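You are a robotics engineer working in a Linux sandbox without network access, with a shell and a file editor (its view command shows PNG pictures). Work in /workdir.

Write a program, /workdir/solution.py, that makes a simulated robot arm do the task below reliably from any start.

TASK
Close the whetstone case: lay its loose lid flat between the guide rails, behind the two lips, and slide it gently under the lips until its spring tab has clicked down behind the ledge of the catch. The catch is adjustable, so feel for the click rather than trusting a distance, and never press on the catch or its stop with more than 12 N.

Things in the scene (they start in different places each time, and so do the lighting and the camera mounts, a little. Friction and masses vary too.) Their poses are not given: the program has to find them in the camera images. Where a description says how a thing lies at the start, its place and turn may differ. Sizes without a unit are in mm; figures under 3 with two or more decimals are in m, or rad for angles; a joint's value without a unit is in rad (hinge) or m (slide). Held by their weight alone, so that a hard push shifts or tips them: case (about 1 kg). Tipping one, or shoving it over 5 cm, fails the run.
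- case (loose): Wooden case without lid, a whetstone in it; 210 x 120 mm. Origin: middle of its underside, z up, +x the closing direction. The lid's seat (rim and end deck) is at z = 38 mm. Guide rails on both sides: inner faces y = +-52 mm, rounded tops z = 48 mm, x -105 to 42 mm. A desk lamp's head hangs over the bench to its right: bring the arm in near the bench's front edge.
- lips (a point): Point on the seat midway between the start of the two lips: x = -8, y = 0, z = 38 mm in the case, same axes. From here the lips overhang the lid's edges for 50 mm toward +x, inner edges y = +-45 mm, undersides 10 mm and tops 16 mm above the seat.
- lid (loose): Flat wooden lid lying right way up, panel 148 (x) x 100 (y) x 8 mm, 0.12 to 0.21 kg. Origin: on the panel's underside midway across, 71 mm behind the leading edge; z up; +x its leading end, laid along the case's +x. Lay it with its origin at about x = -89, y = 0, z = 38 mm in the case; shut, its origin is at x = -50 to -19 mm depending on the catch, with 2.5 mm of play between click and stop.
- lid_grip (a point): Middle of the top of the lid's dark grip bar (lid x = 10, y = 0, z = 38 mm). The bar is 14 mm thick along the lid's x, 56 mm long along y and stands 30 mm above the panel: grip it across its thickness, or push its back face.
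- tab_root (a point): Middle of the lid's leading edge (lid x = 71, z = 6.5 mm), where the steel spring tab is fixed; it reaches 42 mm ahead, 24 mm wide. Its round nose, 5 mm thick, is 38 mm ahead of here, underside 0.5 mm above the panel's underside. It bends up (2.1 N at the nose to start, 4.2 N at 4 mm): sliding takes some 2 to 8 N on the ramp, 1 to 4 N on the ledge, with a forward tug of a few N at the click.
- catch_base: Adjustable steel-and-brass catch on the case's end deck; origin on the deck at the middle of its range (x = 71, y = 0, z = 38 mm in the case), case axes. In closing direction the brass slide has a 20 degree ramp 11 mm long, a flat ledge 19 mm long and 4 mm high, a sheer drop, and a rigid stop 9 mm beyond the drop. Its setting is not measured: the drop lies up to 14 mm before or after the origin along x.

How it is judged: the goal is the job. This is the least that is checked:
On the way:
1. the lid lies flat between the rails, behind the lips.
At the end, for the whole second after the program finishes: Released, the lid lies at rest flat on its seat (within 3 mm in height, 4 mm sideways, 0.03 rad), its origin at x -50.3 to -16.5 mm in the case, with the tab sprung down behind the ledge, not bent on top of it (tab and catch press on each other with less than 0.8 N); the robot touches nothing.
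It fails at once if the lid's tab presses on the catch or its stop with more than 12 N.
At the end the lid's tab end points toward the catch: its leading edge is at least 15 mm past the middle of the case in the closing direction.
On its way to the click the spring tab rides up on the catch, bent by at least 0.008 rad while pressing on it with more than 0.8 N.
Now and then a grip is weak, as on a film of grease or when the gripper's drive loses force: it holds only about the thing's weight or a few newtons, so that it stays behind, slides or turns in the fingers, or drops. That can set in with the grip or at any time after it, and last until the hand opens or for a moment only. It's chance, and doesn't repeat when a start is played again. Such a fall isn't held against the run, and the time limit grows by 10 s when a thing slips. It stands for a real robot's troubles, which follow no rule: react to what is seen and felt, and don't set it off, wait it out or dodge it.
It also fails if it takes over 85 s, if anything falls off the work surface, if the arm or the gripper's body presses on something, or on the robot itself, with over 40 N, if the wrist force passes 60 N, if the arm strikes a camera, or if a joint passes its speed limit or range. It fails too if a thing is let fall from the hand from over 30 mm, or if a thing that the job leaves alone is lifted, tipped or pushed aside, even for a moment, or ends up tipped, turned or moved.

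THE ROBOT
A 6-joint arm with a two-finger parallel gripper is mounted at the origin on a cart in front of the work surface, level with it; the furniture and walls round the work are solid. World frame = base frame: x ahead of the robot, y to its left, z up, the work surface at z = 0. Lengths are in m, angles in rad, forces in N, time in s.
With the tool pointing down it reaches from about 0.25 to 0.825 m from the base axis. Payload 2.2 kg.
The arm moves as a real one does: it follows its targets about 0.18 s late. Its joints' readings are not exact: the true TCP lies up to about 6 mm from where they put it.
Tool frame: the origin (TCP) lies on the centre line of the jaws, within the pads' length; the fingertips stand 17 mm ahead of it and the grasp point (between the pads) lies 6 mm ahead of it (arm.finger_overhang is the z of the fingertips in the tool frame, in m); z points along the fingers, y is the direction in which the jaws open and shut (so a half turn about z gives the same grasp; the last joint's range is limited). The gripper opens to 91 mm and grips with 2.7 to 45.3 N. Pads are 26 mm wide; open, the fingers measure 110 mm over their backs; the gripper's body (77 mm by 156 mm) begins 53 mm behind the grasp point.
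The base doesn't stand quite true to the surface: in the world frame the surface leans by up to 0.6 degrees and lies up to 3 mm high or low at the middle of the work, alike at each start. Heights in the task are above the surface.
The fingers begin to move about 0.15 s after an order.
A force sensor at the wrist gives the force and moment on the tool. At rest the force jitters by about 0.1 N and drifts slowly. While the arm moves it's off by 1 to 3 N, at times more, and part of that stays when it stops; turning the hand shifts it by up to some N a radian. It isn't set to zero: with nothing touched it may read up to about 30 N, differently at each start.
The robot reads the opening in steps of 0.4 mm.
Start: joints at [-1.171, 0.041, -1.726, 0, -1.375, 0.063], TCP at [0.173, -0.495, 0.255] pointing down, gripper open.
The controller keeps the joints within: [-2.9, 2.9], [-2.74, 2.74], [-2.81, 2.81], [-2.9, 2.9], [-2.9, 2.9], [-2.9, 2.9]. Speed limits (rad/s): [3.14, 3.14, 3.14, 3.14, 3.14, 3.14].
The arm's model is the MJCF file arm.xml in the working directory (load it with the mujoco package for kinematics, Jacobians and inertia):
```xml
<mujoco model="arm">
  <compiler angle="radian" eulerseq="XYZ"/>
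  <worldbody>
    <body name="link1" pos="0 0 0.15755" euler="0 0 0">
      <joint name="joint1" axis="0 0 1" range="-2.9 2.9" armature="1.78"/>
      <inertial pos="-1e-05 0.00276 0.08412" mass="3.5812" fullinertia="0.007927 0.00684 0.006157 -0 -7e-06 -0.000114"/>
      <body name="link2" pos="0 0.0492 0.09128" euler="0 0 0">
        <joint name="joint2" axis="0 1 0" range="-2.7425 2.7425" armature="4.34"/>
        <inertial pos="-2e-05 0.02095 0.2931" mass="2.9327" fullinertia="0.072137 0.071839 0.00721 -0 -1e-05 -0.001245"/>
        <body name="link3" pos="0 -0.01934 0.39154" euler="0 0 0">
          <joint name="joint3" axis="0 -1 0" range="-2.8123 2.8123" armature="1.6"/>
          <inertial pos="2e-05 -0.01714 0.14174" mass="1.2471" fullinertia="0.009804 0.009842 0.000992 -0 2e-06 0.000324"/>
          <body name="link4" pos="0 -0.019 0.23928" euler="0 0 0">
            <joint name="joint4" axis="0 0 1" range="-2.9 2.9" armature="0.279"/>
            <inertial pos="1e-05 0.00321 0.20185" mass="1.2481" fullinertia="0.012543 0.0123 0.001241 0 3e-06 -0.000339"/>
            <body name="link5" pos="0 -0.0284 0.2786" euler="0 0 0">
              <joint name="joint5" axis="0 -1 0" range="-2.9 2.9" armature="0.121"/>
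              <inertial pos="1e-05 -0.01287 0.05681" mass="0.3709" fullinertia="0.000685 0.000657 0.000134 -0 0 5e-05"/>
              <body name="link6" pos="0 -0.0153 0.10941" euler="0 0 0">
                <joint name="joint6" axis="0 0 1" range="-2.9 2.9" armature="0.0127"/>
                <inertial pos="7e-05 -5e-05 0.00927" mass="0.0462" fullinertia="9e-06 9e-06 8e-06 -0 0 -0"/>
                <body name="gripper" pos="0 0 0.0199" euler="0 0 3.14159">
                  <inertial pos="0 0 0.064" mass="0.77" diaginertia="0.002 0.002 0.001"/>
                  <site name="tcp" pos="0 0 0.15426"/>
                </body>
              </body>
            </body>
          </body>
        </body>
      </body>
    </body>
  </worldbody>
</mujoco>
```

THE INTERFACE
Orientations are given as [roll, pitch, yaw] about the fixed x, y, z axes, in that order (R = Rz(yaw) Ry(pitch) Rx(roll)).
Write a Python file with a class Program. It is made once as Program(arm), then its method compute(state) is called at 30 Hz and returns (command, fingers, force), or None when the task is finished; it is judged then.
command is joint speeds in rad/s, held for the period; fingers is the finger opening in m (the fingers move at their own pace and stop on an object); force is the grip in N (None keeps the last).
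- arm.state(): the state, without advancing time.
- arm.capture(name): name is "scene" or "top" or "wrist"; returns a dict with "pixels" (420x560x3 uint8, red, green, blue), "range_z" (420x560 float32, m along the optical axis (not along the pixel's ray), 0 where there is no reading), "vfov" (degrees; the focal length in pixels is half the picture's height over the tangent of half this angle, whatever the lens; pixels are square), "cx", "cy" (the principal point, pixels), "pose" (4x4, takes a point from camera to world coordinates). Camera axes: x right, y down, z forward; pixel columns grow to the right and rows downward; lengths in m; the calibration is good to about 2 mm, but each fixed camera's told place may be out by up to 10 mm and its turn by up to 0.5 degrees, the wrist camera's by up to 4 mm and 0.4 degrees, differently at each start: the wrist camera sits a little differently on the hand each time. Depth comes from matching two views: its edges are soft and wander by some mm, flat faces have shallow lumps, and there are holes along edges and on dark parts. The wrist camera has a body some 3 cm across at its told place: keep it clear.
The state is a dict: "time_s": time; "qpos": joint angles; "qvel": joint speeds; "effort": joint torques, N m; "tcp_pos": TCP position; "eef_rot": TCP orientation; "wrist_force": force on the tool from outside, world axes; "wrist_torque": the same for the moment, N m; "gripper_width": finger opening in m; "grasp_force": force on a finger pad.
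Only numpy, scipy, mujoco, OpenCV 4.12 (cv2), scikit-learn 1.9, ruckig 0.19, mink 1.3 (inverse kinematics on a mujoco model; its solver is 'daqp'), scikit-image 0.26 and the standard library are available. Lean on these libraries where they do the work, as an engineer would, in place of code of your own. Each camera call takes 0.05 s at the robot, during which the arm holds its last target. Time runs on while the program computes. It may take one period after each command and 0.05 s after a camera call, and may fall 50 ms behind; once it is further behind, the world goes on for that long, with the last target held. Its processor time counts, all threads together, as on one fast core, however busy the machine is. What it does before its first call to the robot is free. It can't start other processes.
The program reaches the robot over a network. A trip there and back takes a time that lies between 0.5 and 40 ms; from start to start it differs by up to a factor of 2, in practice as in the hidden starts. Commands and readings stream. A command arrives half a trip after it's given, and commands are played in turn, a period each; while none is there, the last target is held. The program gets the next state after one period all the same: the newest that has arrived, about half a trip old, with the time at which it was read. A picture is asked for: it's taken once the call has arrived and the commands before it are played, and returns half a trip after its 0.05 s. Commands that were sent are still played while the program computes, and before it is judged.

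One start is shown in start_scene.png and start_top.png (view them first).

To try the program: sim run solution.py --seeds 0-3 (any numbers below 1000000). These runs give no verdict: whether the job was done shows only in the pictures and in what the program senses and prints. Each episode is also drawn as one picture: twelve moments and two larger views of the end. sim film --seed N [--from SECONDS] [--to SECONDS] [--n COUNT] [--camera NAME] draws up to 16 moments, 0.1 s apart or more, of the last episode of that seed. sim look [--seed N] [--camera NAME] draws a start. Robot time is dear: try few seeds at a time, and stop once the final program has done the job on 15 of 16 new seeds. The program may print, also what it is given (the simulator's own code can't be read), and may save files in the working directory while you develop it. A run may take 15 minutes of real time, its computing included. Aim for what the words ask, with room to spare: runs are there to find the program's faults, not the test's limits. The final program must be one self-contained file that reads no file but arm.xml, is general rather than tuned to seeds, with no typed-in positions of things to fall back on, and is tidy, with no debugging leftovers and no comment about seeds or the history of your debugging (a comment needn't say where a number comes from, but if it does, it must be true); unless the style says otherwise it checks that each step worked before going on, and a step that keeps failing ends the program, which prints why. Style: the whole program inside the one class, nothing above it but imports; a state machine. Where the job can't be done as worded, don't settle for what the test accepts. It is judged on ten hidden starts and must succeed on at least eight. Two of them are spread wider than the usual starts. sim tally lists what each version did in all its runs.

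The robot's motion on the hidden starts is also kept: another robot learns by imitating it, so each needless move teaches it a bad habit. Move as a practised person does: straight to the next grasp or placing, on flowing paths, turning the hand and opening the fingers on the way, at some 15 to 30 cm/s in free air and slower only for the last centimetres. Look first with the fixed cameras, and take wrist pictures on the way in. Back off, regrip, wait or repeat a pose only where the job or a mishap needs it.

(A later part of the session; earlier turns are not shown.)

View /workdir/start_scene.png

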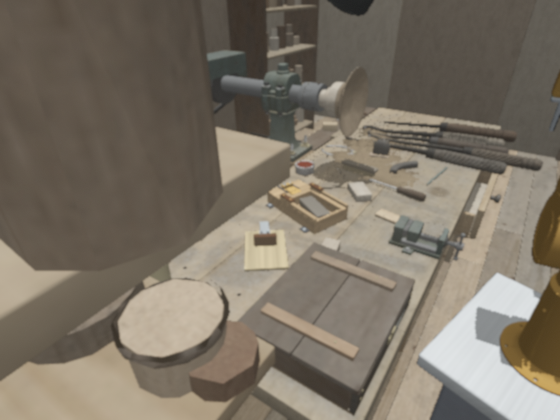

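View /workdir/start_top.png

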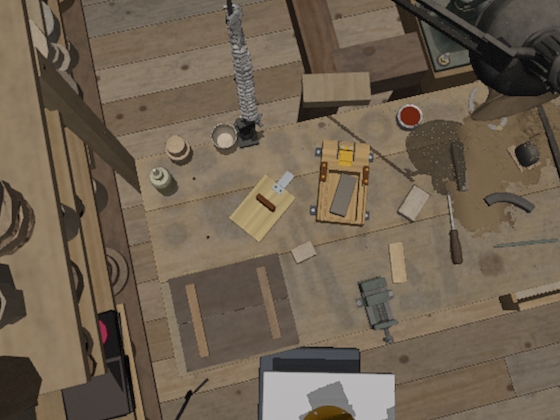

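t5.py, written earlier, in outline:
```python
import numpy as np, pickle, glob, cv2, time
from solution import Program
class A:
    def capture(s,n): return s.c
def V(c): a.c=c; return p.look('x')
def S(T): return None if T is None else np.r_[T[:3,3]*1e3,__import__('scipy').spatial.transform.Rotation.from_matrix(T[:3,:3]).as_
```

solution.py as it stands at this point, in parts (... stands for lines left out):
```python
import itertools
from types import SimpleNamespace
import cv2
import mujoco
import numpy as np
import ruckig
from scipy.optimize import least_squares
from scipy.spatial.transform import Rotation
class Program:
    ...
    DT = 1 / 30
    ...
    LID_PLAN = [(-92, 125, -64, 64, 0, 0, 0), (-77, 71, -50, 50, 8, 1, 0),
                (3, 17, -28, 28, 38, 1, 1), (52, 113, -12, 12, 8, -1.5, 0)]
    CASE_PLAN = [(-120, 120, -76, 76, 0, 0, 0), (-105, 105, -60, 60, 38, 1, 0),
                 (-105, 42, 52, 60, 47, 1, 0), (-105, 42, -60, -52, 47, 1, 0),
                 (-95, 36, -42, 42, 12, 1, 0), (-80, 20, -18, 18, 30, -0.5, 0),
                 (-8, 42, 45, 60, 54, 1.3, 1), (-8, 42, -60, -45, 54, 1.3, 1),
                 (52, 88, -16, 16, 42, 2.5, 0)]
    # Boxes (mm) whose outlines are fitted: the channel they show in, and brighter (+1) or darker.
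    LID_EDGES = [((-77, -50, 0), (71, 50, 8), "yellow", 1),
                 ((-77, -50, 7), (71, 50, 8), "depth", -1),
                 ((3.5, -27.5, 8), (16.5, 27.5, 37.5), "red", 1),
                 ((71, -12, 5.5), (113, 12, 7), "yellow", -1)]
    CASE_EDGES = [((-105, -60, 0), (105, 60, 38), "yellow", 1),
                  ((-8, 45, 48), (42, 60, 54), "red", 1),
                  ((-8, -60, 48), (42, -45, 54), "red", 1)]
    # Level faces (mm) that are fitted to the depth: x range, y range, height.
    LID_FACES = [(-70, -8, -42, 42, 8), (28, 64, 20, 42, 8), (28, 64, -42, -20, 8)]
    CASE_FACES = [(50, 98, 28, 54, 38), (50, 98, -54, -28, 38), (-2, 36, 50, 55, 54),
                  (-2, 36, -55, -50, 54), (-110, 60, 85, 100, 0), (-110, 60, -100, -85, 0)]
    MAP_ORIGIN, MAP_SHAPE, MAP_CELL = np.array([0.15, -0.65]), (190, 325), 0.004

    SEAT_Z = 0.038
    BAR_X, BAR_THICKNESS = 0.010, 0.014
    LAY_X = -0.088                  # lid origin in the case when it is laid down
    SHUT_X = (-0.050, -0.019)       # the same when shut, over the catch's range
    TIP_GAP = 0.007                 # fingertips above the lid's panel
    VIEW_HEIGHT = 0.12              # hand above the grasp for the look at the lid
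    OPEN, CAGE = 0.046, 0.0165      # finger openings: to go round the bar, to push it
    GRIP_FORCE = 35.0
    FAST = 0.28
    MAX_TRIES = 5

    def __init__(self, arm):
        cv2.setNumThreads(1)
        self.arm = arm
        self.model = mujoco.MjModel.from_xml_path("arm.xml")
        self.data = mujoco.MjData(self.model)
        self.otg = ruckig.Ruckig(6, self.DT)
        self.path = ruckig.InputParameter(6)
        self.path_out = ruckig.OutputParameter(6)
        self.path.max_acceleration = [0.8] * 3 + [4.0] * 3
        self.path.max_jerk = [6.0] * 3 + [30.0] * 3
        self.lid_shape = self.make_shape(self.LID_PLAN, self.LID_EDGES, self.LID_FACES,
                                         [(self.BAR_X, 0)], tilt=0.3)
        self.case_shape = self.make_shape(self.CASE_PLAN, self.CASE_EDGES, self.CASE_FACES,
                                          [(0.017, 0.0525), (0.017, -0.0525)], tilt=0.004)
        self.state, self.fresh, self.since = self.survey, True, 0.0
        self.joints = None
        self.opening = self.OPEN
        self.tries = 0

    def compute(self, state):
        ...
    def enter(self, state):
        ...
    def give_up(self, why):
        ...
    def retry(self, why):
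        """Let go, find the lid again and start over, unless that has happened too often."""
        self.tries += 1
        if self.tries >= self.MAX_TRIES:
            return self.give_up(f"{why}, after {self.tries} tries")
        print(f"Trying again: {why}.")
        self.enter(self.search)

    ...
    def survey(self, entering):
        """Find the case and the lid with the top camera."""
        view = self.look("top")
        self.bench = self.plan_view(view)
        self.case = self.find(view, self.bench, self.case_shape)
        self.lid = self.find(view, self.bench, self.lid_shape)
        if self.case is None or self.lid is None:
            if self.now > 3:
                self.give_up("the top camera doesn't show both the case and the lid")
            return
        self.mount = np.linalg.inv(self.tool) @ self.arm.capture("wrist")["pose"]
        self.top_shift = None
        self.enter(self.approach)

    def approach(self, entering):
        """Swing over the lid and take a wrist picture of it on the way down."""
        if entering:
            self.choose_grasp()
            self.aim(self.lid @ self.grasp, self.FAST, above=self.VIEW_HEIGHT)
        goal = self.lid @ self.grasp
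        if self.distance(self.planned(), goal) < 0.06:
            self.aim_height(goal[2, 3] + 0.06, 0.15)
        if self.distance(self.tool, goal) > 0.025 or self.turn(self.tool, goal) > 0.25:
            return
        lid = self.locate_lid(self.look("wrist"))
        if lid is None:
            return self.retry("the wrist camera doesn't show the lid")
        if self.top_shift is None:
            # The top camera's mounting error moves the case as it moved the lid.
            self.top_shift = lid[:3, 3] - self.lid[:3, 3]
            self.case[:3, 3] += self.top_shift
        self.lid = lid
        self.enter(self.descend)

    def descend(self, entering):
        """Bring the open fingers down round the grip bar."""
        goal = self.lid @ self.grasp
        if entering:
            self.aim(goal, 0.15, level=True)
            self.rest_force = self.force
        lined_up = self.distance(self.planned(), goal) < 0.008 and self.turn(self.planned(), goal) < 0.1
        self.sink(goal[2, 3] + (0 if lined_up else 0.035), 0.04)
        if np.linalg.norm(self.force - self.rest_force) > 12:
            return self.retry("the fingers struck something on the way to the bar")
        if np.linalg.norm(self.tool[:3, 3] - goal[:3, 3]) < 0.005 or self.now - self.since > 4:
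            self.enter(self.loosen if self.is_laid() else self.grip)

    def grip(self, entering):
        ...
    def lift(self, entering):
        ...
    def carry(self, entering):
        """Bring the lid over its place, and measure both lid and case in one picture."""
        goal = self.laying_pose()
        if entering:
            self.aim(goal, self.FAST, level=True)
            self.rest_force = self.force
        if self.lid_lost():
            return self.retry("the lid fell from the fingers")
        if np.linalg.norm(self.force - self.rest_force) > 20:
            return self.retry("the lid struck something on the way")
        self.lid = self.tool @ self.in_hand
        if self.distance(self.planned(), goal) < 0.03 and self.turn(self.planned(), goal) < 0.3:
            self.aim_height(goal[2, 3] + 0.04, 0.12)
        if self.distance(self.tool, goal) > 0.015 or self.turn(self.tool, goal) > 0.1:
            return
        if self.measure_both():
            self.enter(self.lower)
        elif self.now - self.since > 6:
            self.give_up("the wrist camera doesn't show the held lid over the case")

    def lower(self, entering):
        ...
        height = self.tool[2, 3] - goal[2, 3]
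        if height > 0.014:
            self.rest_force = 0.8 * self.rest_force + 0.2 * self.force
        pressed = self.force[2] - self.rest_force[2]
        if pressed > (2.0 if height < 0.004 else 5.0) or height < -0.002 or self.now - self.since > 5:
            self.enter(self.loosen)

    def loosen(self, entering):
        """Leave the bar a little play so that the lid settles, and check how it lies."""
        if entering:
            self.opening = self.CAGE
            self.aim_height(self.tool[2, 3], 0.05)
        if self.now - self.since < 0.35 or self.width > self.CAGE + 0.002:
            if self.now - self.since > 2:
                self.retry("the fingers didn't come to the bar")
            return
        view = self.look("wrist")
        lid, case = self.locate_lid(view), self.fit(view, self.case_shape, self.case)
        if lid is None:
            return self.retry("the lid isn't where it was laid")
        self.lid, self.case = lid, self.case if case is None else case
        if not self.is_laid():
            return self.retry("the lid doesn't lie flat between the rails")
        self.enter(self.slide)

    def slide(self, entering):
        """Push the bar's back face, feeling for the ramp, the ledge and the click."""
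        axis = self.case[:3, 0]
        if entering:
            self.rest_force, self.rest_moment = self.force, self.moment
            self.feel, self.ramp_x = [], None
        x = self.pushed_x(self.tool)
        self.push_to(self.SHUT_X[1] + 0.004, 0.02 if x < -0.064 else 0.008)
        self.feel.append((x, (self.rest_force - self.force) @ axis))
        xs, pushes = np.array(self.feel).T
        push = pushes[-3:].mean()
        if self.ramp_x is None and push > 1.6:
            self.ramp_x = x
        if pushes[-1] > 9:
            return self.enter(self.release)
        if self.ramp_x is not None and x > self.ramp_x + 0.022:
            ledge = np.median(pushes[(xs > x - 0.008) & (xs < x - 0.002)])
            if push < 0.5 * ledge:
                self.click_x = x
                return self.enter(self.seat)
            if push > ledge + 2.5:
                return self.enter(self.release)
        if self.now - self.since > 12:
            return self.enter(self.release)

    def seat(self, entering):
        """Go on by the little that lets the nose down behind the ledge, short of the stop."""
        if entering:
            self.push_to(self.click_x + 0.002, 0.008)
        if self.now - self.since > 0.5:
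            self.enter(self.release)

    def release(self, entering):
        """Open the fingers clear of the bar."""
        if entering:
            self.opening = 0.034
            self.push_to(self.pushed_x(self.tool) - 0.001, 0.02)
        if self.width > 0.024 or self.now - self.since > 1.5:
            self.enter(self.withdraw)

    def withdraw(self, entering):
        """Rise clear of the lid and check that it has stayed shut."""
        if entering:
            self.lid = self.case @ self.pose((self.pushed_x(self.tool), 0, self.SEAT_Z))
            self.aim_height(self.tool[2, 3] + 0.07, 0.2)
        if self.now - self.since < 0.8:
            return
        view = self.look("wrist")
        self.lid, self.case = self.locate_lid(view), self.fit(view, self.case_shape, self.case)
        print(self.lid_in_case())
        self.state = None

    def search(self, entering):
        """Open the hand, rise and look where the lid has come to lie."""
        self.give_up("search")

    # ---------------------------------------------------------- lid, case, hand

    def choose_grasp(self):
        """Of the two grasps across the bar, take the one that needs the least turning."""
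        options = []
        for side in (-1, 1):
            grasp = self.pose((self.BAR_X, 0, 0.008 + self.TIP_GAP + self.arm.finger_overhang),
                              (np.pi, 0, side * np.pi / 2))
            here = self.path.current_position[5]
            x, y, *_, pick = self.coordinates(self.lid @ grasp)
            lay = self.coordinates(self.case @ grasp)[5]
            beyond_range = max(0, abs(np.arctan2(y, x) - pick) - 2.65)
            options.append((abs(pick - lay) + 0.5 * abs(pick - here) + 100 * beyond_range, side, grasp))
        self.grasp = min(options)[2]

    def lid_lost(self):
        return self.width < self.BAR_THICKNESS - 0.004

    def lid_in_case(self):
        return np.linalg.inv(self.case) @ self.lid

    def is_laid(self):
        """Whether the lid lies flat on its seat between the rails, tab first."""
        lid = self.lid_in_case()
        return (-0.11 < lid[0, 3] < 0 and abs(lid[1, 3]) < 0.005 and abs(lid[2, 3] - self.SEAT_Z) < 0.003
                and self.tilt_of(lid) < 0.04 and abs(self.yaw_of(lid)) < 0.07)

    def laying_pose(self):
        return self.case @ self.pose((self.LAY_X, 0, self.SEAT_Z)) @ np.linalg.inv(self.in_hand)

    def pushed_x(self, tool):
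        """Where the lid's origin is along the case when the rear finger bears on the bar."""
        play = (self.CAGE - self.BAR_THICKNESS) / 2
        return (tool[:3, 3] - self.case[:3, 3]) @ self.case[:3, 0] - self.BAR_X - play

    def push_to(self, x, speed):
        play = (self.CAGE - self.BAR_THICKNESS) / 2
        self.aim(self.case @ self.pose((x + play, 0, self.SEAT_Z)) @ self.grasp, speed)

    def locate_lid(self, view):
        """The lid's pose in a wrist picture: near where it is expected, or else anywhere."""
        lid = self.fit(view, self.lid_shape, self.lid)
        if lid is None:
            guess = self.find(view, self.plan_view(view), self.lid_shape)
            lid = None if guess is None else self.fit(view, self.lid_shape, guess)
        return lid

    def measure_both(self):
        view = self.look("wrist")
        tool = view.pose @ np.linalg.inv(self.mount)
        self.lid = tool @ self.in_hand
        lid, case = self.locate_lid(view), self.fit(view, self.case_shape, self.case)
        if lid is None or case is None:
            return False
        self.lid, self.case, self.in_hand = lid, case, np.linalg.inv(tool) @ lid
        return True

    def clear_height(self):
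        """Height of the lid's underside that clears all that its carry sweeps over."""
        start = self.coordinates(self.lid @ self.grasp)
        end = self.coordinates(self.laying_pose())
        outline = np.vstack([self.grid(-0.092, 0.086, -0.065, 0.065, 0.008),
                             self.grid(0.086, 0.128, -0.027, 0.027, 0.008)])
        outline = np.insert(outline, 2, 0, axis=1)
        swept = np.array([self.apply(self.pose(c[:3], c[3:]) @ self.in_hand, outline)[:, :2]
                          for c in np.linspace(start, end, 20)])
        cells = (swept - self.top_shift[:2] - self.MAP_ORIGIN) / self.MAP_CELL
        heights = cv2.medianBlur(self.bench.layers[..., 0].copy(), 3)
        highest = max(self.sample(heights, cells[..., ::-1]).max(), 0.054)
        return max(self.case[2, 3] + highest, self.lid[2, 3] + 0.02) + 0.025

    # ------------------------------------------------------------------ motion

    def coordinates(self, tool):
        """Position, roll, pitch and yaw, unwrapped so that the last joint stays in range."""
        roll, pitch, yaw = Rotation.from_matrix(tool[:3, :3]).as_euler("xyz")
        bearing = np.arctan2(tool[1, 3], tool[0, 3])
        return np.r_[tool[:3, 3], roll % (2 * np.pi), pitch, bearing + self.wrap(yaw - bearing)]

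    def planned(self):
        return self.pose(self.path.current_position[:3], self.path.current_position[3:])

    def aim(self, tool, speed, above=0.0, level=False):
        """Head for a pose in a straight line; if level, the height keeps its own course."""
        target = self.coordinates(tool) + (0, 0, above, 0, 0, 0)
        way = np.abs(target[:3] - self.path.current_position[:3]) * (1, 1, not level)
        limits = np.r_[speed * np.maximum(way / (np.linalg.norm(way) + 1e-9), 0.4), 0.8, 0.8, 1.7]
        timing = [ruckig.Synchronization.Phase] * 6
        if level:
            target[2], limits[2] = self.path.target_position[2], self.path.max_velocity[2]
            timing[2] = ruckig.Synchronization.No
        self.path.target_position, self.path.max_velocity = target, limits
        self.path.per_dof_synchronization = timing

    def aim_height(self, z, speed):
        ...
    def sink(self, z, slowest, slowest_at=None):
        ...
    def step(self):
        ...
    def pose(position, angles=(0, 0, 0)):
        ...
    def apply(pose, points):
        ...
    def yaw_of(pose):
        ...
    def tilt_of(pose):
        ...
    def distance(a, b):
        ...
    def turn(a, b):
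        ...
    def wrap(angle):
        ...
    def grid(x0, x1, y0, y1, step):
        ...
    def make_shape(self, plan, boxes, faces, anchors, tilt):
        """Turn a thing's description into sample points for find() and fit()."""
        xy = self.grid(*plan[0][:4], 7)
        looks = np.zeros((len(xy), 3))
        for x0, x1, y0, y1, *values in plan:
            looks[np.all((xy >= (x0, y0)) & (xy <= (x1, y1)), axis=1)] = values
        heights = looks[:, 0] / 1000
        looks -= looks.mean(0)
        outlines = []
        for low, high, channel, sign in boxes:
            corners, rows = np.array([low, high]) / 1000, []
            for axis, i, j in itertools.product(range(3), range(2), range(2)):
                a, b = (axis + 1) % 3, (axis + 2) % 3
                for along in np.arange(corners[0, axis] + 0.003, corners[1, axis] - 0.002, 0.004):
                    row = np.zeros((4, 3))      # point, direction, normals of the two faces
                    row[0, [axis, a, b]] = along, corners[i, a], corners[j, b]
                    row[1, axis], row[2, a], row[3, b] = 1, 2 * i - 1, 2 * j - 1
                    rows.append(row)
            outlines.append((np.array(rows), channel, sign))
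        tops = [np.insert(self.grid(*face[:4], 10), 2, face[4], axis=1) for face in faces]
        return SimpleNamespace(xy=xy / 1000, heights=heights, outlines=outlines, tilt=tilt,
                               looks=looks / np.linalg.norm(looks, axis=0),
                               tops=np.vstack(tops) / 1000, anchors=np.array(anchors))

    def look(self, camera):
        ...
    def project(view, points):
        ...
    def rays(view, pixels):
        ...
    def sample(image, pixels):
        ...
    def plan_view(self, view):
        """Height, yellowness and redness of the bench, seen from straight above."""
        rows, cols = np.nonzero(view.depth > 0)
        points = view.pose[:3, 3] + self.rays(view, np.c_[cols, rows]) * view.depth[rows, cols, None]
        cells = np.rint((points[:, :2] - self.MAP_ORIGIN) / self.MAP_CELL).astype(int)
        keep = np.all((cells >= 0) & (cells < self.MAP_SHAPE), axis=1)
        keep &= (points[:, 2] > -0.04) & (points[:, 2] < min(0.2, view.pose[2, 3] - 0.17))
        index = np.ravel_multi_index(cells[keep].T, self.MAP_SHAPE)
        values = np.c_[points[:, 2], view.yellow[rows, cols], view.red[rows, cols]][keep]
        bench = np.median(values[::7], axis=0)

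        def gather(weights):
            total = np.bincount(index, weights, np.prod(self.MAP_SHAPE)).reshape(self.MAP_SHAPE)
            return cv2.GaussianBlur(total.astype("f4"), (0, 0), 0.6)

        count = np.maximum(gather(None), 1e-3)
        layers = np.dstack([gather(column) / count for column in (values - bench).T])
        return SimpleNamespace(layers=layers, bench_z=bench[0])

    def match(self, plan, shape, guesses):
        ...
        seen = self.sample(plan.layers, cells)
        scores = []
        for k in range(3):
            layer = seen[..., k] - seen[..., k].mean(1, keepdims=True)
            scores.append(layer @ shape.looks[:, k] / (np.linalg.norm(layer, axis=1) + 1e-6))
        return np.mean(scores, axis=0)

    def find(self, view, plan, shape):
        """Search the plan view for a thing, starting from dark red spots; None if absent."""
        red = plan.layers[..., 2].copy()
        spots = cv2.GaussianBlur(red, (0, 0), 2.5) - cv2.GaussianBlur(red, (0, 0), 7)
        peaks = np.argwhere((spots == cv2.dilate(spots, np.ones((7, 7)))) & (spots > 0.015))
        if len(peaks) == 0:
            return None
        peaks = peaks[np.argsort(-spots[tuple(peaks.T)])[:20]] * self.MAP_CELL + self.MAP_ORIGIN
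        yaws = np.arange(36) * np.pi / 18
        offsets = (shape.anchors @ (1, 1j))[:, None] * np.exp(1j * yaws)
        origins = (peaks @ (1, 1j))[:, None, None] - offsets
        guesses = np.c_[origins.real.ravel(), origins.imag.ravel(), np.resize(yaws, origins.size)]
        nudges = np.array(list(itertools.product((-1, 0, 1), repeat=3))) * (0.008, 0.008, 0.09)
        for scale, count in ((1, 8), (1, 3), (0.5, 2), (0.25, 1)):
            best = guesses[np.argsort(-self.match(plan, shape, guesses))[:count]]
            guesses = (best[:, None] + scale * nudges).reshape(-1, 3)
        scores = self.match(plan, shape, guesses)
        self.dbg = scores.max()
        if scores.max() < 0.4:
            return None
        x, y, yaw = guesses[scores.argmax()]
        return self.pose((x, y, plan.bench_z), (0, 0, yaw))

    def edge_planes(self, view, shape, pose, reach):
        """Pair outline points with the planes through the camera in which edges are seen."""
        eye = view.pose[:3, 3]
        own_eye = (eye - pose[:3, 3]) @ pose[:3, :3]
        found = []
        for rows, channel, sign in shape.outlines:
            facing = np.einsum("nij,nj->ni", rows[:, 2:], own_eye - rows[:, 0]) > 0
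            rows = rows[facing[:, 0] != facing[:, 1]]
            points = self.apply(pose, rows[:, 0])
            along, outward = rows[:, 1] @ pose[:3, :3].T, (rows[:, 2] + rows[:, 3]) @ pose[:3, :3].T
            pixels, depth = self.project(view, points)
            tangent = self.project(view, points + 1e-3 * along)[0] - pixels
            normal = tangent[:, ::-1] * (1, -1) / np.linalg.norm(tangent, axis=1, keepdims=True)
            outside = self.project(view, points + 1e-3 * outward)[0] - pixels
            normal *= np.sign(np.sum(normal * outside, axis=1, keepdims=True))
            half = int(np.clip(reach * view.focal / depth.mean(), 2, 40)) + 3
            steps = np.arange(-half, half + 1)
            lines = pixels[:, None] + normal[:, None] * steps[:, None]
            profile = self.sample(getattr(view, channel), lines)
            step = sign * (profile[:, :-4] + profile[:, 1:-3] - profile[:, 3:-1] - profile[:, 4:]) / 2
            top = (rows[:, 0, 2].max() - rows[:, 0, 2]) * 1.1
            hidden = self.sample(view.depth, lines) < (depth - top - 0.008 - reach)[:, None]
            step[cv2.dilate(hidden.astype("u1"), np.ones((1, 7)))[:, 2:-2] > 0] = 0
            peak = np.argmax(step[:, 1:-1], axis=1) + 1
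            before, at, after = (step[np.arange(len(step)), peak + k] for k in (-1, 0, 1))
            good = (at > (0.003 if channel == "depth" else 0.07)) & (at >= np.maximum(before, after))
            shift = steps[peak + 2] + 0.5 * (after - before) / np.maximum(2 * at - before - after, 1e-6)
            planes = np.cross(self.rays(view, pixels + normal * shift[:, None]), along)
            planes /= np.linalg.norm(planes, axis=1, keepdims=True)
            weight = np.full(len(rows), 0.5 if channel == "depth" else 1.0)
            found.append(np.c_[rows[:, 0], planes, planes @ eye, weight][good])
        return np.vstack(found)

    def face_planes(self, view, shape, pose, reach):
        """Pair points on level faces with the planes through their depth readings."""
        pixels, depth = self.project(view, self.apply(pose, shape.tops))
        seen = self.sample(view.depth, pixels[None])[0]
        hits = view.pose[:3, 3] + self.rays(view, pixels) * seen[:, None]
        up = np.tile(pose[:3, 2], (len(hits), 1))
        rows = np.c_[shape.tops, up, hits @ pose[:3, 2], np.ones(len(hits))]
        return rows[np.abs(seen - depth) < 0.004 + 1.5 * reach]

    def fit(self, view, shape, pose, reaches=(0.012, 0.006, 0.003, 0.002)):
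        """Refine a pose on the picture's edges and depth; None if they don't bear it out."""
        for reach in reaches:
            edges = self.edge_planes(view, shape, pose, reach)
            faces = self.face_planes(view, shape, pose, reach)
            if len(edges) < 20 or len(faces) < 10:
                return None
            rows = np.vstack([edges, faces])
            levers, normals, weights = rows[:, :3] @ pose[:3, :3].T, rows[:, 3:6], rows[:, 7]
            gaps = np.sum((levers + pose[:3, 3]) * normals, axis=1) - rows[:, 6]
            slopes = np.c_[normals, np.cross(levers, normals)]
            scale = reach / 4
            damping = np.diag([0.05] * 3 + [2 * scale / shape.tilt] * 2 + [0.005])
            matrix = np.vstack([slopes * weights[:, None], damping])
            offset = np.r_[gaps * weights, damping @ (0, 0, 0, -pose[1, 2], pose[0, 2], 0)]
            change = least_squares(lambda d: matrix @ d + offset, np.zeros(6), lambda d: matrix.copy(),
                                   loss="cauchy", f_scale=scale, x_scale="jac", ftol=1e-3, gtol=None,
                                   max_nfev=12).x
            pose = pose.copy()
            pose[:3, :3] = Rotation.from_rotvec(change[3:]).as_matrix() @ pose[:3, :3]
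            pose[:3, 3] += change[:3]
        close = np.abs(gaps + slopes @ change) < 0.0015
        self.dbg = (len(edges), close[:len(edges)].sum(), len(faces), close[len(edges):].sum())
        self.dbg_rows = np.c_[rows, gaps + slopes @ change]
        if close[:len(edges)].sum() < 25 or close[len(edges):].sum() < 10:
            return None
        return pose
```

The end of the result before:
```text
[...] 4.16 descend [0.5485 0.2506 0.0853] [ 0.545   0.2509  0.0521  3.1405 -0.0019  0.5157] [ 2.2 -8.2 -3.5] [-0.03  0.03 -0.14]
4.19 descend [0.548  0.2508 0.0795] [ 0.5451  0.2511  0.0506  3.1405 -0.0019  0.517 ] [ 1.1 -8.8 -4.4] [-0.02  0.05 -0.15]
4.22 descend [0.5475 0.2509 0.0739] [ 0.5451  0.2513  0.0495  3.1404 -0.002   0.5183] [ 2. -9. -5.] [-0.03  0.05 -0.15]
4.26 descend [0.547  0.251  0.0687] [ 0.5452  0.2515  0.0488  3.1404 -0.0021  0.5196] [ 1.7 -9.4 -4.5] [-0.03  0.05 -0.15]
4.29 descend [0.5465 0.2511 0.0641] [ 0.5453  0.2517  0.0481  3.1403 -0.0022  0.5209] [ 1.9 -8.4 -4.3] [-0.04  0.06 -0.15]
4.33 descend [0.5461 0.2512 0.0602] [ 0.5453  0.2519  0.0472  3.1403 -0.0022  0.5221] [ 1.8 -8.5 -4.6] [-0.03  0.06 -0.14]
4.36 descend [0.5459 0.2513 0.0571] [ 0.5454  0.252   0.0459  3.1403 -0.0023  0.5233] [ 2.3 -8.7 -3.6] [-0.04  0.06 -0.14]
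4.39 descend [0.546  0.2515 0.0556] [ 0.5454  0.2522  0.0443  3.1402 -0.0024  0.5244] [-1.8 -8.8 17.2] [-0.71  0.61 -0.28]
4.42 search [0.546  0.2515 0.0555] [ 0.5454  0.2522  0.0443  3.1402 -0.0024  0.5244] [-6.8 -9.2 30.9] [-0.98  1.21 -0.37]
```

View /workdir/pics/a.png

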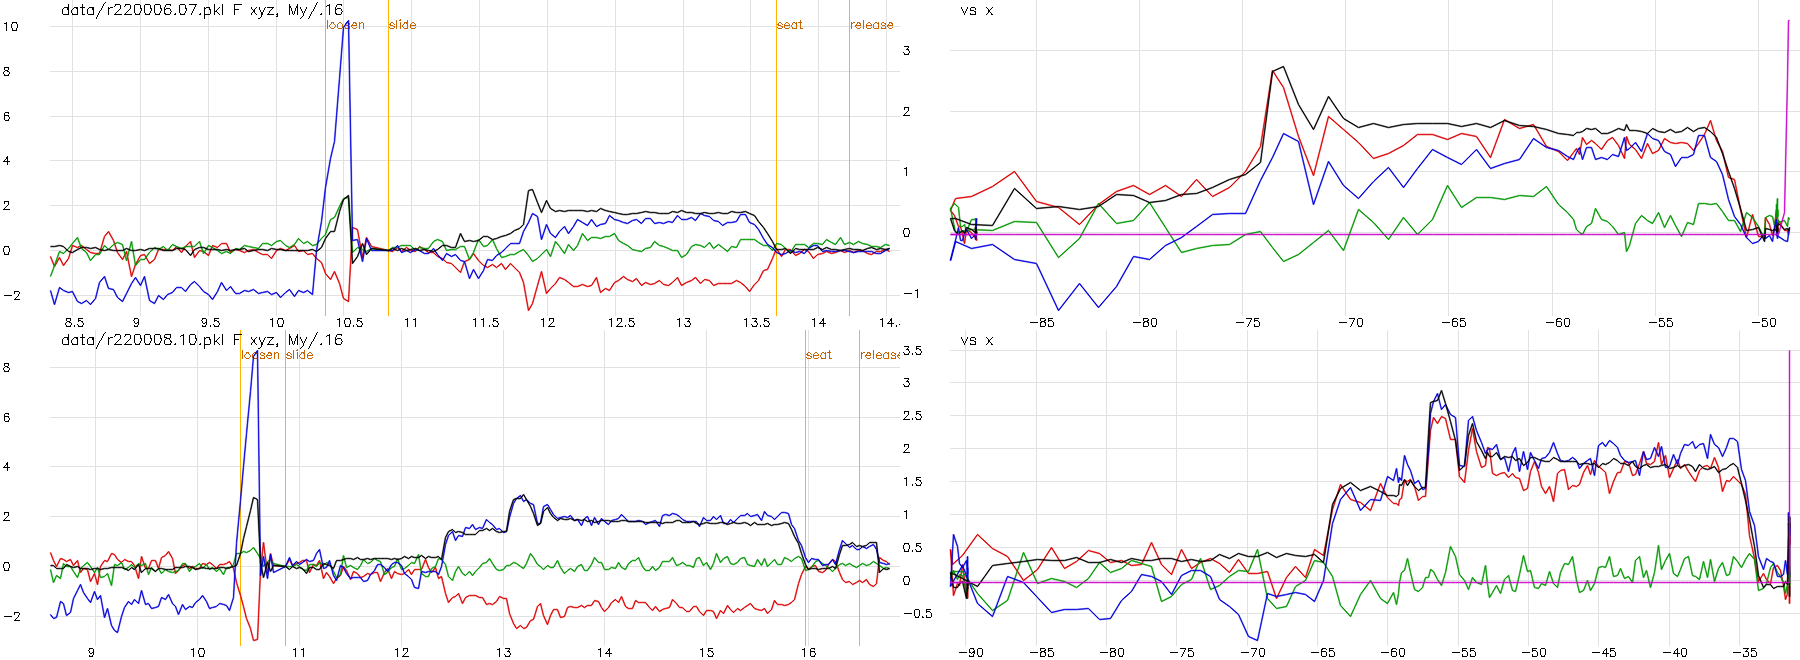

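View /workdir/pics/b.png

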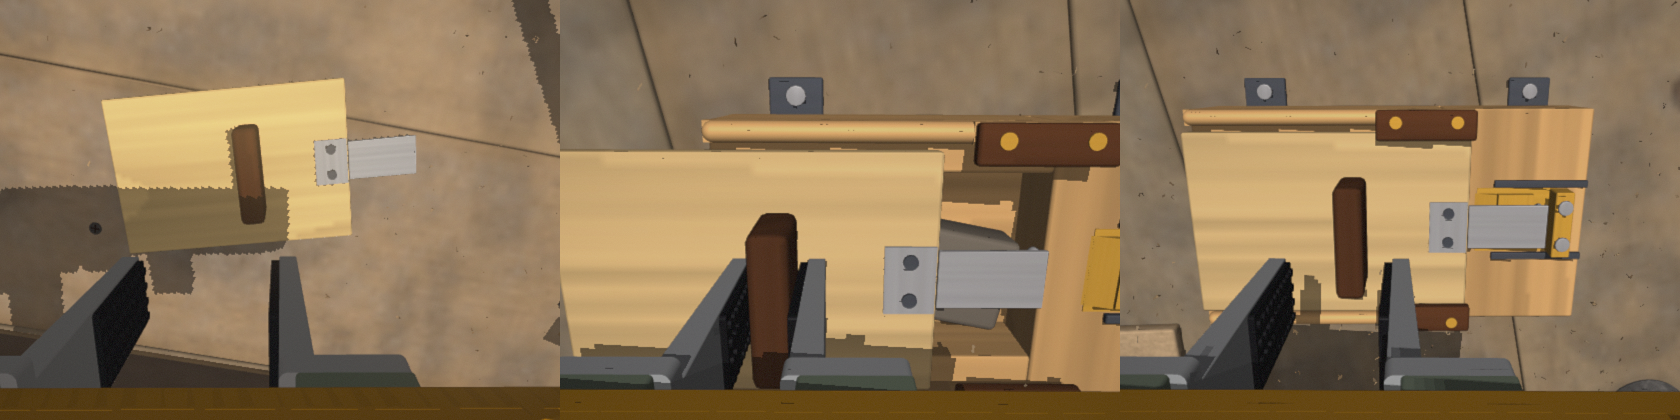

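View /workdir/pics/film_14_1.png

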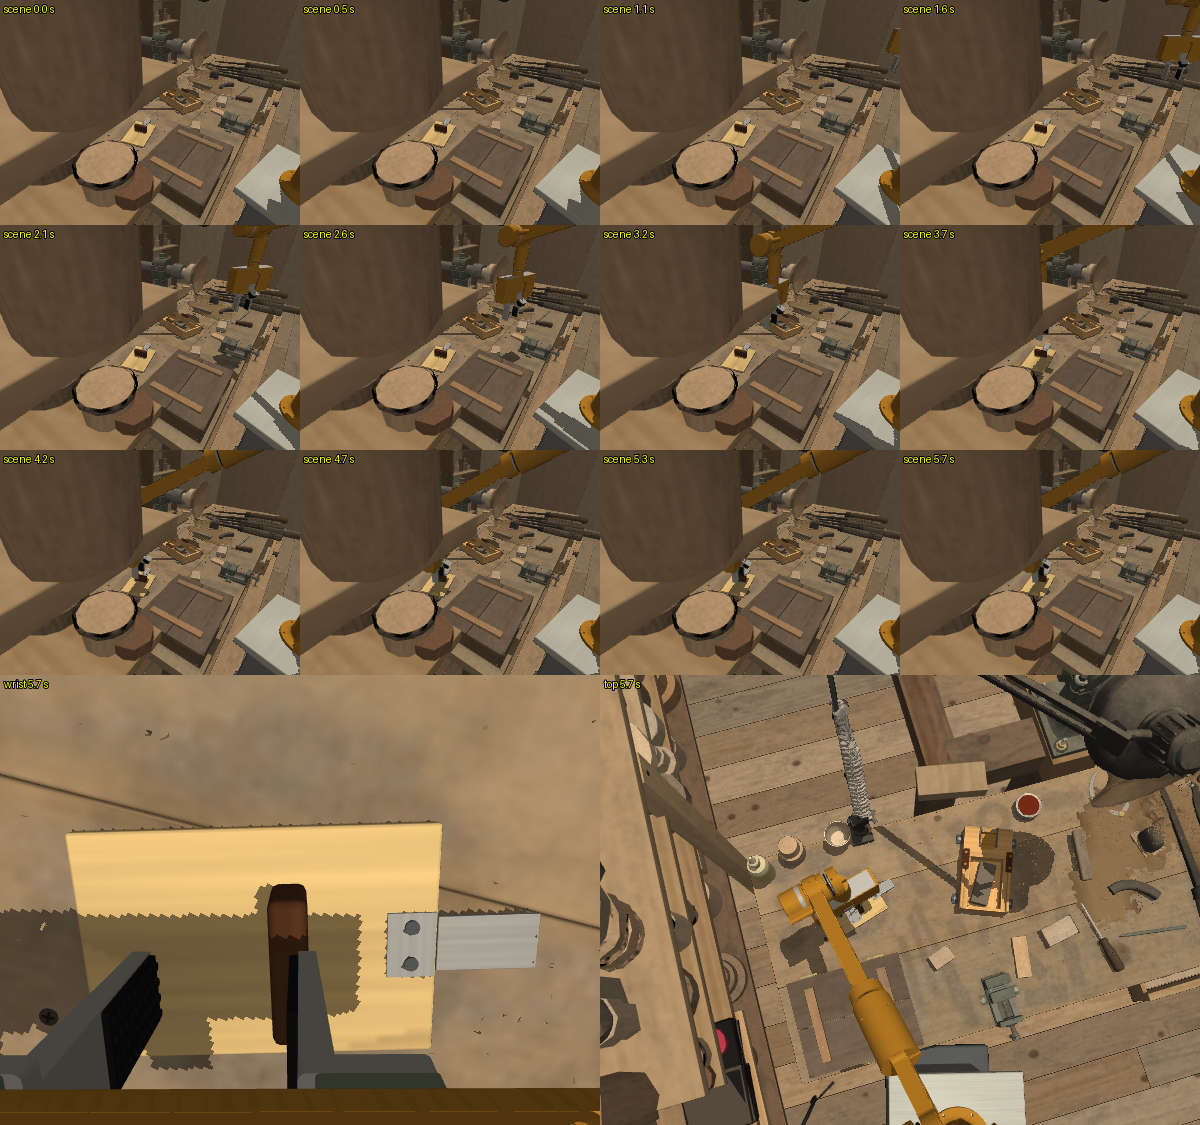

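```bash
cd /workdir; python - <<'E'
import re
s=open('solution.py').read()
def rep(a,b,cnt=1):
    global s
    assert s.count(a)>=1,a
    s=s.replace(a,b)
def between(a,b,new):
    global s
    i=s.index(a);j=s.index(b,i) if b else len(s)
    s=s[:i]+new+s[j:]

between('    # Boxes (mm) whose','    # Level faces','''    # Boxes (mm) whose outlines are fitted: the channel they show in, whether it is higher (+1)
    # or lower inside them, and the share of the visible outline that a good fit must match.
    LID_EDGES = [((-77, -50, 0), (71, 50, 8), "yellow", 1, 0),
                 ((-77, -50, 7), (71, 50, 8), "depth", -1, 0),
                 ((3.5, -27.5, 8), (16.5, 27.5, 37.5), "red", 1, 0.5),
                 ((71, -12, 5.5), (113, 12, 7), "yellow", -1, 0.4)]
    CASE_EDGES = [((-105, -60, 0), (105, 60, 38), "yellow", 1, 0.4),
                  ((-8, 45, 48), (42, 60, 54), "red", 1, 0.5),
                  ((-8, -60, 48), (42, -45, 54), "red", 1, 0.5)]
''')
rep("for low, high, channel, sign in boxes:","for low, high, channel, sign, share in boxes:")
rep("outlines.append((np.array(rows), channel, sign))","outlines.append(SimpleNamespace(rows=np.array(rows), channel=channel, sign=sign, share=share))")
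rep("        heights = looks[:, 0] / 1000\n","")
rep("xy=xy / 1000, heights=heights, outlines","xy=xy / 1000, outlines")
rep('''        rows, cols = np.nonzero(view.depth > 0)
''','''        stride = 1 if view.pose[2, 3] > 0.8 else 2
        rows, cols = np.array(np.nonzero(view.depth[::stride, ::stride] > 0)) * stride
''')
rep("return SimpleNamespace(layers=layers, bench_z=bench[0])","return SimpleNamespace(layers=layers, count=count, bench_z=bench[0])")
rep("        self.dbg = scores.max()\n","")
between('    def edge_planes','    def face_planes','''    def rest_on_plan(self, plan, shape, pose):
        """Give a pose from find() the height and tilt that the plan view shows."""
        cells = (self.apply(pose, shape.tops)[None, :, 1::-1] - self.MAP_ORIGIN[::-1]) / self.MAP_CELL
        seen = self.sample(plan.count, cells)[0] > 1
        heights = (self.sample(plan.layers, cells)[0, :, 0] - shape.tops[:, 2])[seen]
        if len(heights) < 10:
            return pose
        terms = np.c_[shape.tops[seen, :2], np.ones(len(heights))]
        along, across, height = least_squares(lambda c: terms @ c - heights, (0, 0, np.median(heights)),
                                              loss="soft_l1", f_scale=0.001).x
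        return pose @ self.pose((0, 0, height), (np.arctan(across), -np.arctan(along), 0))

    def edge_planes(self, view, outline, pose, reach):
        """Pair an outline's points with the planes through the camera in which edges are seen.

        Returns rows of (point, plane normal, plane offset, weight) and how many points are in view.
        """
        eye, turn, rows = view.pose[:3, 3], pose[:3, :3], outline.rows
        facing = np.einsum("nij,nj->ni", rows[:, 2:], (eye - pose[:3, 3]) @ turn - rows[:, 0]) > 0
        rows = rows[facing[:, 0] != facing[:, 1]]
        points, along = self.apply(pose, rows[:, 0]), rows[:, 1] @ turn.T
        pixels, depth = self.project(view, points)
        tangent = self.project(view, points + 1e-3 * along)[0] - pixels
        outside = self.project(view, points + 1e-3 * (rows[:, 2] + rows[:, 3]) @ turn.T)[0] - pixels
        normal = tangent[:, ::-1] * (1, -1) / np.linalg.norm(tangent, axis=1, keepdims=True)
        normal *= np.where(np.sum(normal * outside, axis=1, keepdims=True) < 0, -1, 1)
        half = int(np.clip(reach * view.focal / depth.mean(), 2, 50)) + 3
        steps = np.arange(-half, half + 1)
        lines = pixels[:, None] + normal[:, None] * steps[:, None]
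        profile = self.sample(getattr(view, outline.channel), lines)
        rise = outline.sign * (profile[:, :-4] + profile[:, 1:-3] - profile[:, 3:-1] - profile[:, 4:]) / 2
        nearest = depth - 1.1 * (rows[:, 0, 2].max() - rows[:, 0, 2]) - 0.008 - reach
        hidden = self.sample(view.depth, lines) < nearest[:, None]
        hidden = cv2.dilate(hidden.astype("u1"), np.ones((1, 7))) > 0
        rise[hidden[:, 2:-2]] = 0
        peak = np.argmax(rise[:, 1:-1], axis=1) + 1
        before, at, after = (rise[np.arange(len(rise)), peak + k] for k in (-1, 0, 1))
        least_rise, weight = (0.003, 0.5) if outline.channel == "depth" else (0.07, 1.0)
        good = (at > least_rise) & (at >= np.maximum(before, after)) & ~hidden[:, half]
        shift = steps[peak + 2] + 0.5 * (after - before) / np.maximum(2 * at - before - after, 1e-6)
        planes = np.cross(self.rays(view, pixels + normal * shift[:, None]), along)
        planes /= np.linalg.norm(planes, axis=1, keepdims=True)
        pairs = np.c_[rows[:, 0], planes, planes @ eye, np.full(len(rows), weight)]
        return pairs[good], np.count_nonzero(~hidden[:, half])

''')
between('    def fit(self',None,'''    def gaps(self, pose, pairs):
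        return np.sum(self.apply(pose, pairs[:, :3]) * pairs[:, 3:6], axis=1) - pairs[:, 6]

    def fit(self, view, shape, pose, first_reach):
        """Refine a pose on the picture's edges and depth; None if they don't bear it out."""
        for reach in np.geomspace(first_reach, 0.002, 4):
            edges = [self.edge_planes(view, outline, pose, reach) for outline in shape.outlines]
            faces = self.face_planes(view, shape, pose, reach)
            pairs = np.vstack([found for found, _ in edges] + [faces])
            if len(faces) < 10 or len(pairs) < len(faces) + 20:
                return None
            normals, weights, scale = pairs[:, 3:6], pairs[:, 7], reach / 4
            slopes = np.c_[normals, np.cross(pairs[:, :3] @ pose[:3, :3].T, normals)]
            # Small steps and a level pose are preferred where the picture leaves them open.
            prior = np.diag([0.05] * 3 + [2 * scale / shape.tilt] * 2 + [0.005])
            matrix = np.vstack([slopes * weights[:, None], prior])
            offset = np.r_[self.gaps(pose, pairs) * weights, prior @ (0, 0, 0, -pose[1, 2], pose[0, 2], 0)]
            change = least_squares(lambda d: matrix @ d + offset, np.zeros(6), lambda d: matrix.copy(),
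                                   loss="cauchy", f_scale=scale, x_scale="jac", ftol=1e-3, gtol=None,
                                   max_nfev=12).x
            pose = pose.copy()
            pose[:3, :3] = Rotation.from_rotvec(change[3:]).as_matrix() @ pose[:3, :3]
            pose[:3, 3] += change[:3]
        telling = 0
        self.dbg = [(int(np.count_nonzero(np.abs(self.gaps(pose, f)) < 0.0012)), int(v)) for f, v in edges]
        for outline, (found, visible) in zip(shape.outlines, edges):
            matched = np.count_nonzero(np.abs(self.gaps(pose, found)) < 0.0012)
            if visible >= 10 and matched < outline.share * visible:
                return None
            telling += matched if outline.channel == "red" else 0
        return pose if telling >= 8 else None
''')
between('    def locate_lid','    def clear_height','''    def locate_lid(self, view):
        """The lid's pose in a wrist picture: near where it is expected, or else anywhere."""
        lid = self.fit(view, self.lid_shape, self.lid, 0.005)
        if lid is None:
            plan = self.plan_view(view)
            guess = self.find(plan, self.lid_shape)
            if guess is not None:
                guess = self.rest_on_plan(plan, self.lid_shape, guess)
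                lid = self.first_fit(view, self.lid_shape, [guess], (0.005, 0.01))
        return lid

    def locate_case(self, view):
        """The case's pose in a wrist picture, near where it is expected."""
        shifts = [(0, 0), (1, 0), (-1, 0), (0, 1), (0, -1), (1, 1), (1, -1), (-1, 1), (-1, -1)]
        guesses = [self.case @ self.pose((0.015 * x, 0.015 * y, 0)) for x, y in shifts]
        return self.first_fit(view, self.case_shape, guesses, (0.01,))

    def first_fit(self, view, shape, guesses, reaches):
        fits = (self.fit(view, shape, guess, reach) for reach in reaches for guess in guesses)
        return next((pose for pose in fits if pose is not None), None)

    def observe(self):
        """Measure the lid with the wrist camera, and the case too if the lid lies on it."""
        view = self.look("wrist")
        lid = self.locate_lid(view)
        if lid is None:
            return False
        if self.top_shift is None:
            # The top camera's mounting error moves the case as it moved the lid.
            self.top_shift = lid[:3, 3] - self.lid[:3, 3]
            self.case[:3, 3] += self.top_shift
        self.lid = lid
        if self.distance(self.lid, self.case) < 0.13:
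            case = self.locate_case(view)
            self.case = self.case if case is None else case
        return True

    def observe_held(self):
        """Measure the lid in the hand and the case in one picture, so that camera errors cancel."""
        view = self.look("wrist")
        tool = view.pose @ np.linalg.inv(self.mount)
        slips = [tool @ self.in_hand @ self.pose((0, 0, -drop)) for drop in (0, 0.008, 0.016)]
        lid = self.first_fit(view, self.lid_shape, slips, (0.006, 0.015))
        case = self.locate_case(view)
        if lid is None or case is None:
            return False
        self.lid, self.case, self.in_hand = lid, case, np.linalg.inv(tool) @ lid
        return True

''')
rep("def find(self, view, plan, shape)","def find(self, plan, shape)")
rep('''        view = self.look("top")
        self.bench = self.plan_view(view)
        self.case = self.find(view, self.bench, self.case_shape)
        self.lid = self.find(view, self.bench, self.lid_shape)''','''        self.bench = self.plan_view(self.look("top"))
        self.case = self.find(self.bench, self.case_shape)
        self.lid = self.find(self.bench, self.lid_shape)''')
between('        lid = self.locate_lid(self.look("wrist"))','    def descend','''        if self.observe():
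            self.enter(self.descend)
        else:
            self.retry("the wrist camera doesn't show the lid")

''')
rep("self.measure_both()","self.observe_held()")
rep('''            return self.retry("the lid struck something on the way")''','''            return self.give_up("the lid struck something on its way to the case")''')
between('    def loosen','    # ---------------------------------------------------------- lid, case','''    def loosen(self, entering):
        """Leave the bar a little play so that the lid settles, and check how it lies."""
        if entering:
            self.opening = self.CAGE
            self.aim_height(self.tool[2, 3], 0.05)
        if self.now - self.since < 0.3 or self.width > self.CAGE + 0.002:
            if self.now - self.since > 2:
                self.retry("the fingers didn't come to the bar")
            return
        if not self.observe():
            return self.retry("the lid isn't where it was laid")
        if not self.is_laid():
            return self.retry("the lid doesn't lie flat between the rails")
        self.enter(self.slide)

    def slide(self, entering):
        """Push the bar's back face, feeling for the ramp, the ledge and the click."""
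        if entering and self.click_x is None:
            self.rest_force, self.rest_moment = self.force, self.moment
            self.felt = []
        x, push = self.pushed_x(), self.push()
        self.push_to(self.SHUT_X[1] + 0.002, 0.022 if x < self.SHUT_X[0] - 0.013 else 0.008)
        if not self.felt or x > self.felt[-1][0]:
            self.felt.append((x, push))
        self.free, self.ledge = self.push_levels(x)
        on_ledge = x > self.SHUT_X[0] - 0.007 and self.ledge > self.free + 0.35
        if on_ledge and push < 0.6 * self.ledge:
            self.click_x = x
            self.enter(self.seat)
        elif on_ledge and push > 1.5 * self.ledge + 1.5:
            self.halt("the stop was felt without a click", x)
        elif max(push, (self.rest_force - self.force) @ self.case[:3, 0]) > self.PUSH_LIMIT:
            self.halt("the lid jams", x)
        elif x > self.SHUT_X[1] or self.now - self.since > 15:
            self.halt("no click was felt", x)

    def seat(self, entering):
        """Stop short of the stop, and feel that the lid has run ahead of the finger."""
        if entering:
            self.push_to(self.click_x + 0.0012, 0.008)
        if self.push() < self.free + 0.2 * (self.ledge - self.free):
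            self.enter(self.release)
        elif self.now - self.since > 0.5:
            self.enter(self.slide)

    def release(self, entering):
        """Open the fingers clear of the bar."""
        if entering:
            self.opening = 0.034
        if self.width > self.CAGE + 0.004 or self.now - self.since > 1.5:
            self.enter(self.withdraw)

    def withdraw(self, entering):
        """Rise clear of the lid and check that it has stayed shut."""
        if entering:
            self.lid = self.case @ self.pose((self.click_x + 0.002, 0, self.SEAT_Z))
            self.aim_height(self.tool[2, 3] + 0.06, 0.2)
        if self.tool[2, 3] < self.path.target_position[2] - 0.008 and self.now - self.since < 2:
            return
        if self.fault:
            self.give_up(self.fault)
        elif not self.observe():
            self.give_up("the click was felt, but the camera doesn't confirm the lid's place")
        elif not self.is_laid() or self.lid_in_case()[0, 3] < self.click_x - 0.003:
            self.give_up("the click was felt, but the lid doesn't lie where it clicked")
        else:
            print("The lid has clicked shut.")
            self.state = None

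    def search(self, entering):
        """Open the hand, rise and look where the lid has come to lie."""
        if entering:
            self.opening, self.looked, self.click_x = self.OPEN, self.now, None
            self.aim_height(self.tool[2, 3] + 0.002, 0.1)
            self.aim(self.tool, 0.2, level=True)
            self.rising, self.stood_back = False, False
        if self.width < 0.025 and self.width > self.BAR_THICKNESS - 0.002 and not self.rising:
            if self.now - self.since < 1.5:
                return
        if not self.rising:
            self.rising = True
            self.aim_height(self.case[2, 3] + 0.2, 0.2)
        if self.now - self.looked < 0.45:
            return
        self.looked = self.now
        if self.observe():
            return self.enter(self.approach)
        if self.now - self.since > 1.7:
            self.enter(self.stand_back)

    def stand_back(self, entering):
        """Move out of the top camera's way and find the lid with it."""
        if entering:
            bearing = np.arctan2(self.case[1, 3], self.case[0, 3]) - 0.6
            place = (0.36 * np.cos(bearing), 0.36 * np.sin(bearing), self.case[2, 3] + 0.22)
            self.aim(self.pose(place, (np.pi, 0, bearing)), self.FAST)
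            self.looked = -np.inf
        if self.now - self.looked < 0.8:
            return
        self.looked = self.now
        plan = self.plan_view(self.look("top"))
        lid = self.find(plan, self.lid_shape)
        if lid is not None:
            lid[2, 3] = self.rest_on_plan(plan, self.lid_shape, lid)[2, 3]
            lid[:3, 3] += 0 if self.top_shift is None else self.top_shift
            self.lid = lid
            self.enter(self.approach)
        elif self.now - self.since > 4:
            self.give_up("no camera shows the lid lying right way up")

''')
between('    def pushed_x','    def locate_lid','''    def pushed_x(self):
        """Where the lid's origin is along the case when the rear finger bears on the bar."""
        play = (self.width - self.BAR_THICKNESS) / 2
        return (self.tool[:3, 3] - self.case[:3, 3]) @ self.case[:3, 0] - self.BAR_X - play

    def push_to(self, x, speed):
        play = (self.width - self.BAR_THICKNESS) / 2
        self.aim(self.case @ self.pose((x + play, 0, self.SEAT_Z)) @ self.grasp, speed)

    def push(self):
        """Force on the bar, from the wrist's moment, which is far less noisy than its force."""
        return (self.moment - self.rest_moment) @ self.case[:3, 1] / self.LEVER

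    def push_levels(self, x):
        """The push of free sliding, and the push that has lasted over more than the ramp's length."""
        places, pushes = np.array(self.felt).T
        earlier = np.interp(np.linspace(places[0] + 0.003, x - 0.015, 40), places, pushes)
        lately = np.interp(np.linspace(x - 0.015, x - 0.002, 40), places, pushes)
        return np.percentile(earlier, 10), np.percentile(lately, 10)

    def halt(self, why, x):
        """Take the push off at once, then let go and end."""
        self.fault, self.click_x = why, x
        self.push_to(x - 0.003, 0.1)
        self.enter(self.release)

''')
rep("        self.tries = 0\n","        self.tries = 0\n        self.top_shift = self.click_x = self.fault = None\n")
rep("        self.top_shift = None\n        self.enter","        self.enter")
rep("    FAST = 0.28\n","    PUSH_LIMIT = 9.0\n    LEVER = 0.16                    # wrist sensor to pads\n    FAST = 0.28\n")
rep("self.rising, self.stood_back = False, False","self.rising = False")
open('solution.py','w').write(s)
E
cat > t7.py <<'E'
# offline: every saved wrist picture; perturbed starts must end right or be rejected
import numpy as np, pickle, glob, cv2, time
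from t5 import a,p,V,S
rng=np.random.default_rng(0)
for f in sorted(glob.glob('data/r*')):
    pics,log=pickle.load(open(f,'rb'));pl=p.plan_view(V(pics[0]));p.case=p.find(pl,p.case_shape);p.lid=p.find(pl,p.lid_shape);p.top_shift=None
    p.mount=np.linalg.inv(p.pose(log[0]['tcp_pos'],log[0]['eef_rot']))@pics[1]['pose'];print(f,S(p.lid),S(p.case))
    for c in pics[2:]:
        a.c=c;t=time.process_time();tool=c['pose']@np.linalg.inv(p.mount)
        if c['tag']=='carry':
            side=np.sign(p.wrap(p.yaw_of(tool)-p.yaw_of(p.case)));p.in_hand=np.linalg.inv(p.pose((.01,0,.032),(np.pi,0,side*np.pi/2)));ok=p.observe_held()
        else:
            if c['tag']=='loosen':p.lid=tool@p.in_hand
            if c['tag']=='withdraw':p.lid=tool@p.in_hand;p.lid[2,3]=p.case[2,3]+.038
            ok=p.observe()
        t=time.process_time()-t;v=V(c);p.fit(v,p.lid_shape,p.lid,.003);d1=p.dbg;d2=None
        if c['tag']!='approach':p.fit(v,p.case_shape,p.case,.003);d2=p.dbg
        print(' ',c['tag'],ok,round(t,3),S(p.lid_in_case()),d1,d2)
        for name,shape,T in(('lid',p.lid_shape,p.lid),('case',p.case_shape,p.case)):
            if name=='case' and d2 is None:continue
            r=[]
            for k in range(40):
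                G=p.fit(v,shape,T@p.pose(rng.normal(size=3)*(.01,.01,.003),(0,0,rng.normal()*.04)),rng.choice([.005,.01]))
                r.append(np.nan if G is None else np.linalg.norm(G[:3,3]-T[:3,3])*1e3+p.turn(G,T)*50)
            r=np.array(r);print('     ',name,'good',(r<1.5).sum(),'rej',np.isnan(r).sum(),'bad',r[r>=1.5].round(1))
E
OMP_NUM_THREADS=1 python t7.py
```

```text
data/r219998.19.pkl [  543.    254.7     3.      0.      0.  -1069.7] [ 626.4  -75.3    3.     0.     0.  -129.5]
  approach True 0.047 [-125.3  316.5    0.     3.1   -0.3 -907.3] [(118, 119), (109, 119), (27, 44), (30, 30)] None
      lid good 22 rej 18 bad []
data/r220006.07.pkl [568.6 312.6   0.9   0.    0.  371.6] [530.4  -4.7   0.9   0.    0.  174.5]
  approach True 0.013 [ 92.7 305.8   0.   -3.1  -8.5 191.9] [(97, 104), (84, 102), (42, 44), (25, 30)] None
      lid good 24 rej 16 bad []
  carry True 0.02 [-76.    8.1  94.6  -2.3  -2.4  -0.8] [(50, 94), (85, 92), (29, 32), (13, 18)] [(62, 63), (8, 8), (26, 28)]
      lid good 19 rej 21 bad []
      case good 15 rej 13 bad [12.4 12.4  8.  16.3 12.4 12.4 30.1 12.4 12.4 12.4 16.3 23. ]
  loosen True 0.042 [-86.8  -0.1  37.6  -3.   -2.5   1.5] [(51, 90), (72, 88), (30, 32), (13, 18)] [(44, 67), (0, 0), (5, 6)]
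      lid good 20 rej 20 bad []
      case good 0 rej 40 bad []
  withdraw True 0.019 [-48.9   0.4  38.1  -0.9  -1.1   1.7] [(35, 105), (68, 103), (42, 44), (25, 30)] [(76, 105), (7, 10), (16, 32)]
      lid good 11 rej 29 bad []
      case good 12 rej 28 bad []
data/r220008.10.pkl [  559.6   359.7     9.1     0.      0.  -1007.7] [617.  -53.5   9.1   0.    0.   67.5]
  approach True 0.016 [  -29.4   416.1    -0.      4.9    -4.1 -1080.9] [(109, 117), (105, 115), (30, 44), (25, 30)] None
      lid good 23 rej 17 bad []
  carry True 0.025 [-83.3   8.7  85.5  -5.7  -5.7 -39.5] [(36, 68), (50, 65), (27, 30), (30, 30)] [(75, 75), (27, 29), (22, 26)]
      lid good 16 rej 24 bad []
      case good 16 rej 17 bad [11.8  1.8 18.8 11.7 18.8 18.8  2.7]
  loosen True 0.023 [-89.   -1.3  38.   -0.7  -2.6   1.6] [(30, 66), (51, 64), (28, 29), (30, 30)] [(54, 67), (28, 28), (12, 13)]
      lid good 17 rej 18 bad [24.9  8.2  8.2  8.1  8.1]
      case good 14 rej 19 bad [13.3 13.1 13.3 12.2  8.4  4.  15.9]
  withdraw True 0.02 [-30.1  -1.5  38.1   1.1  -0.6  -6.4] [(31, 105), (65, 103), (42, 44), (30, 30)] [(113, 142), (32, 32), (10, 18)]
      lid good 14 rej 16 bad [ 8.7  8.7 13.3  8.6 13.3 13.3 13.3  8.7 13.3 13.3]
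      case good 6 rej 34 bad []
```

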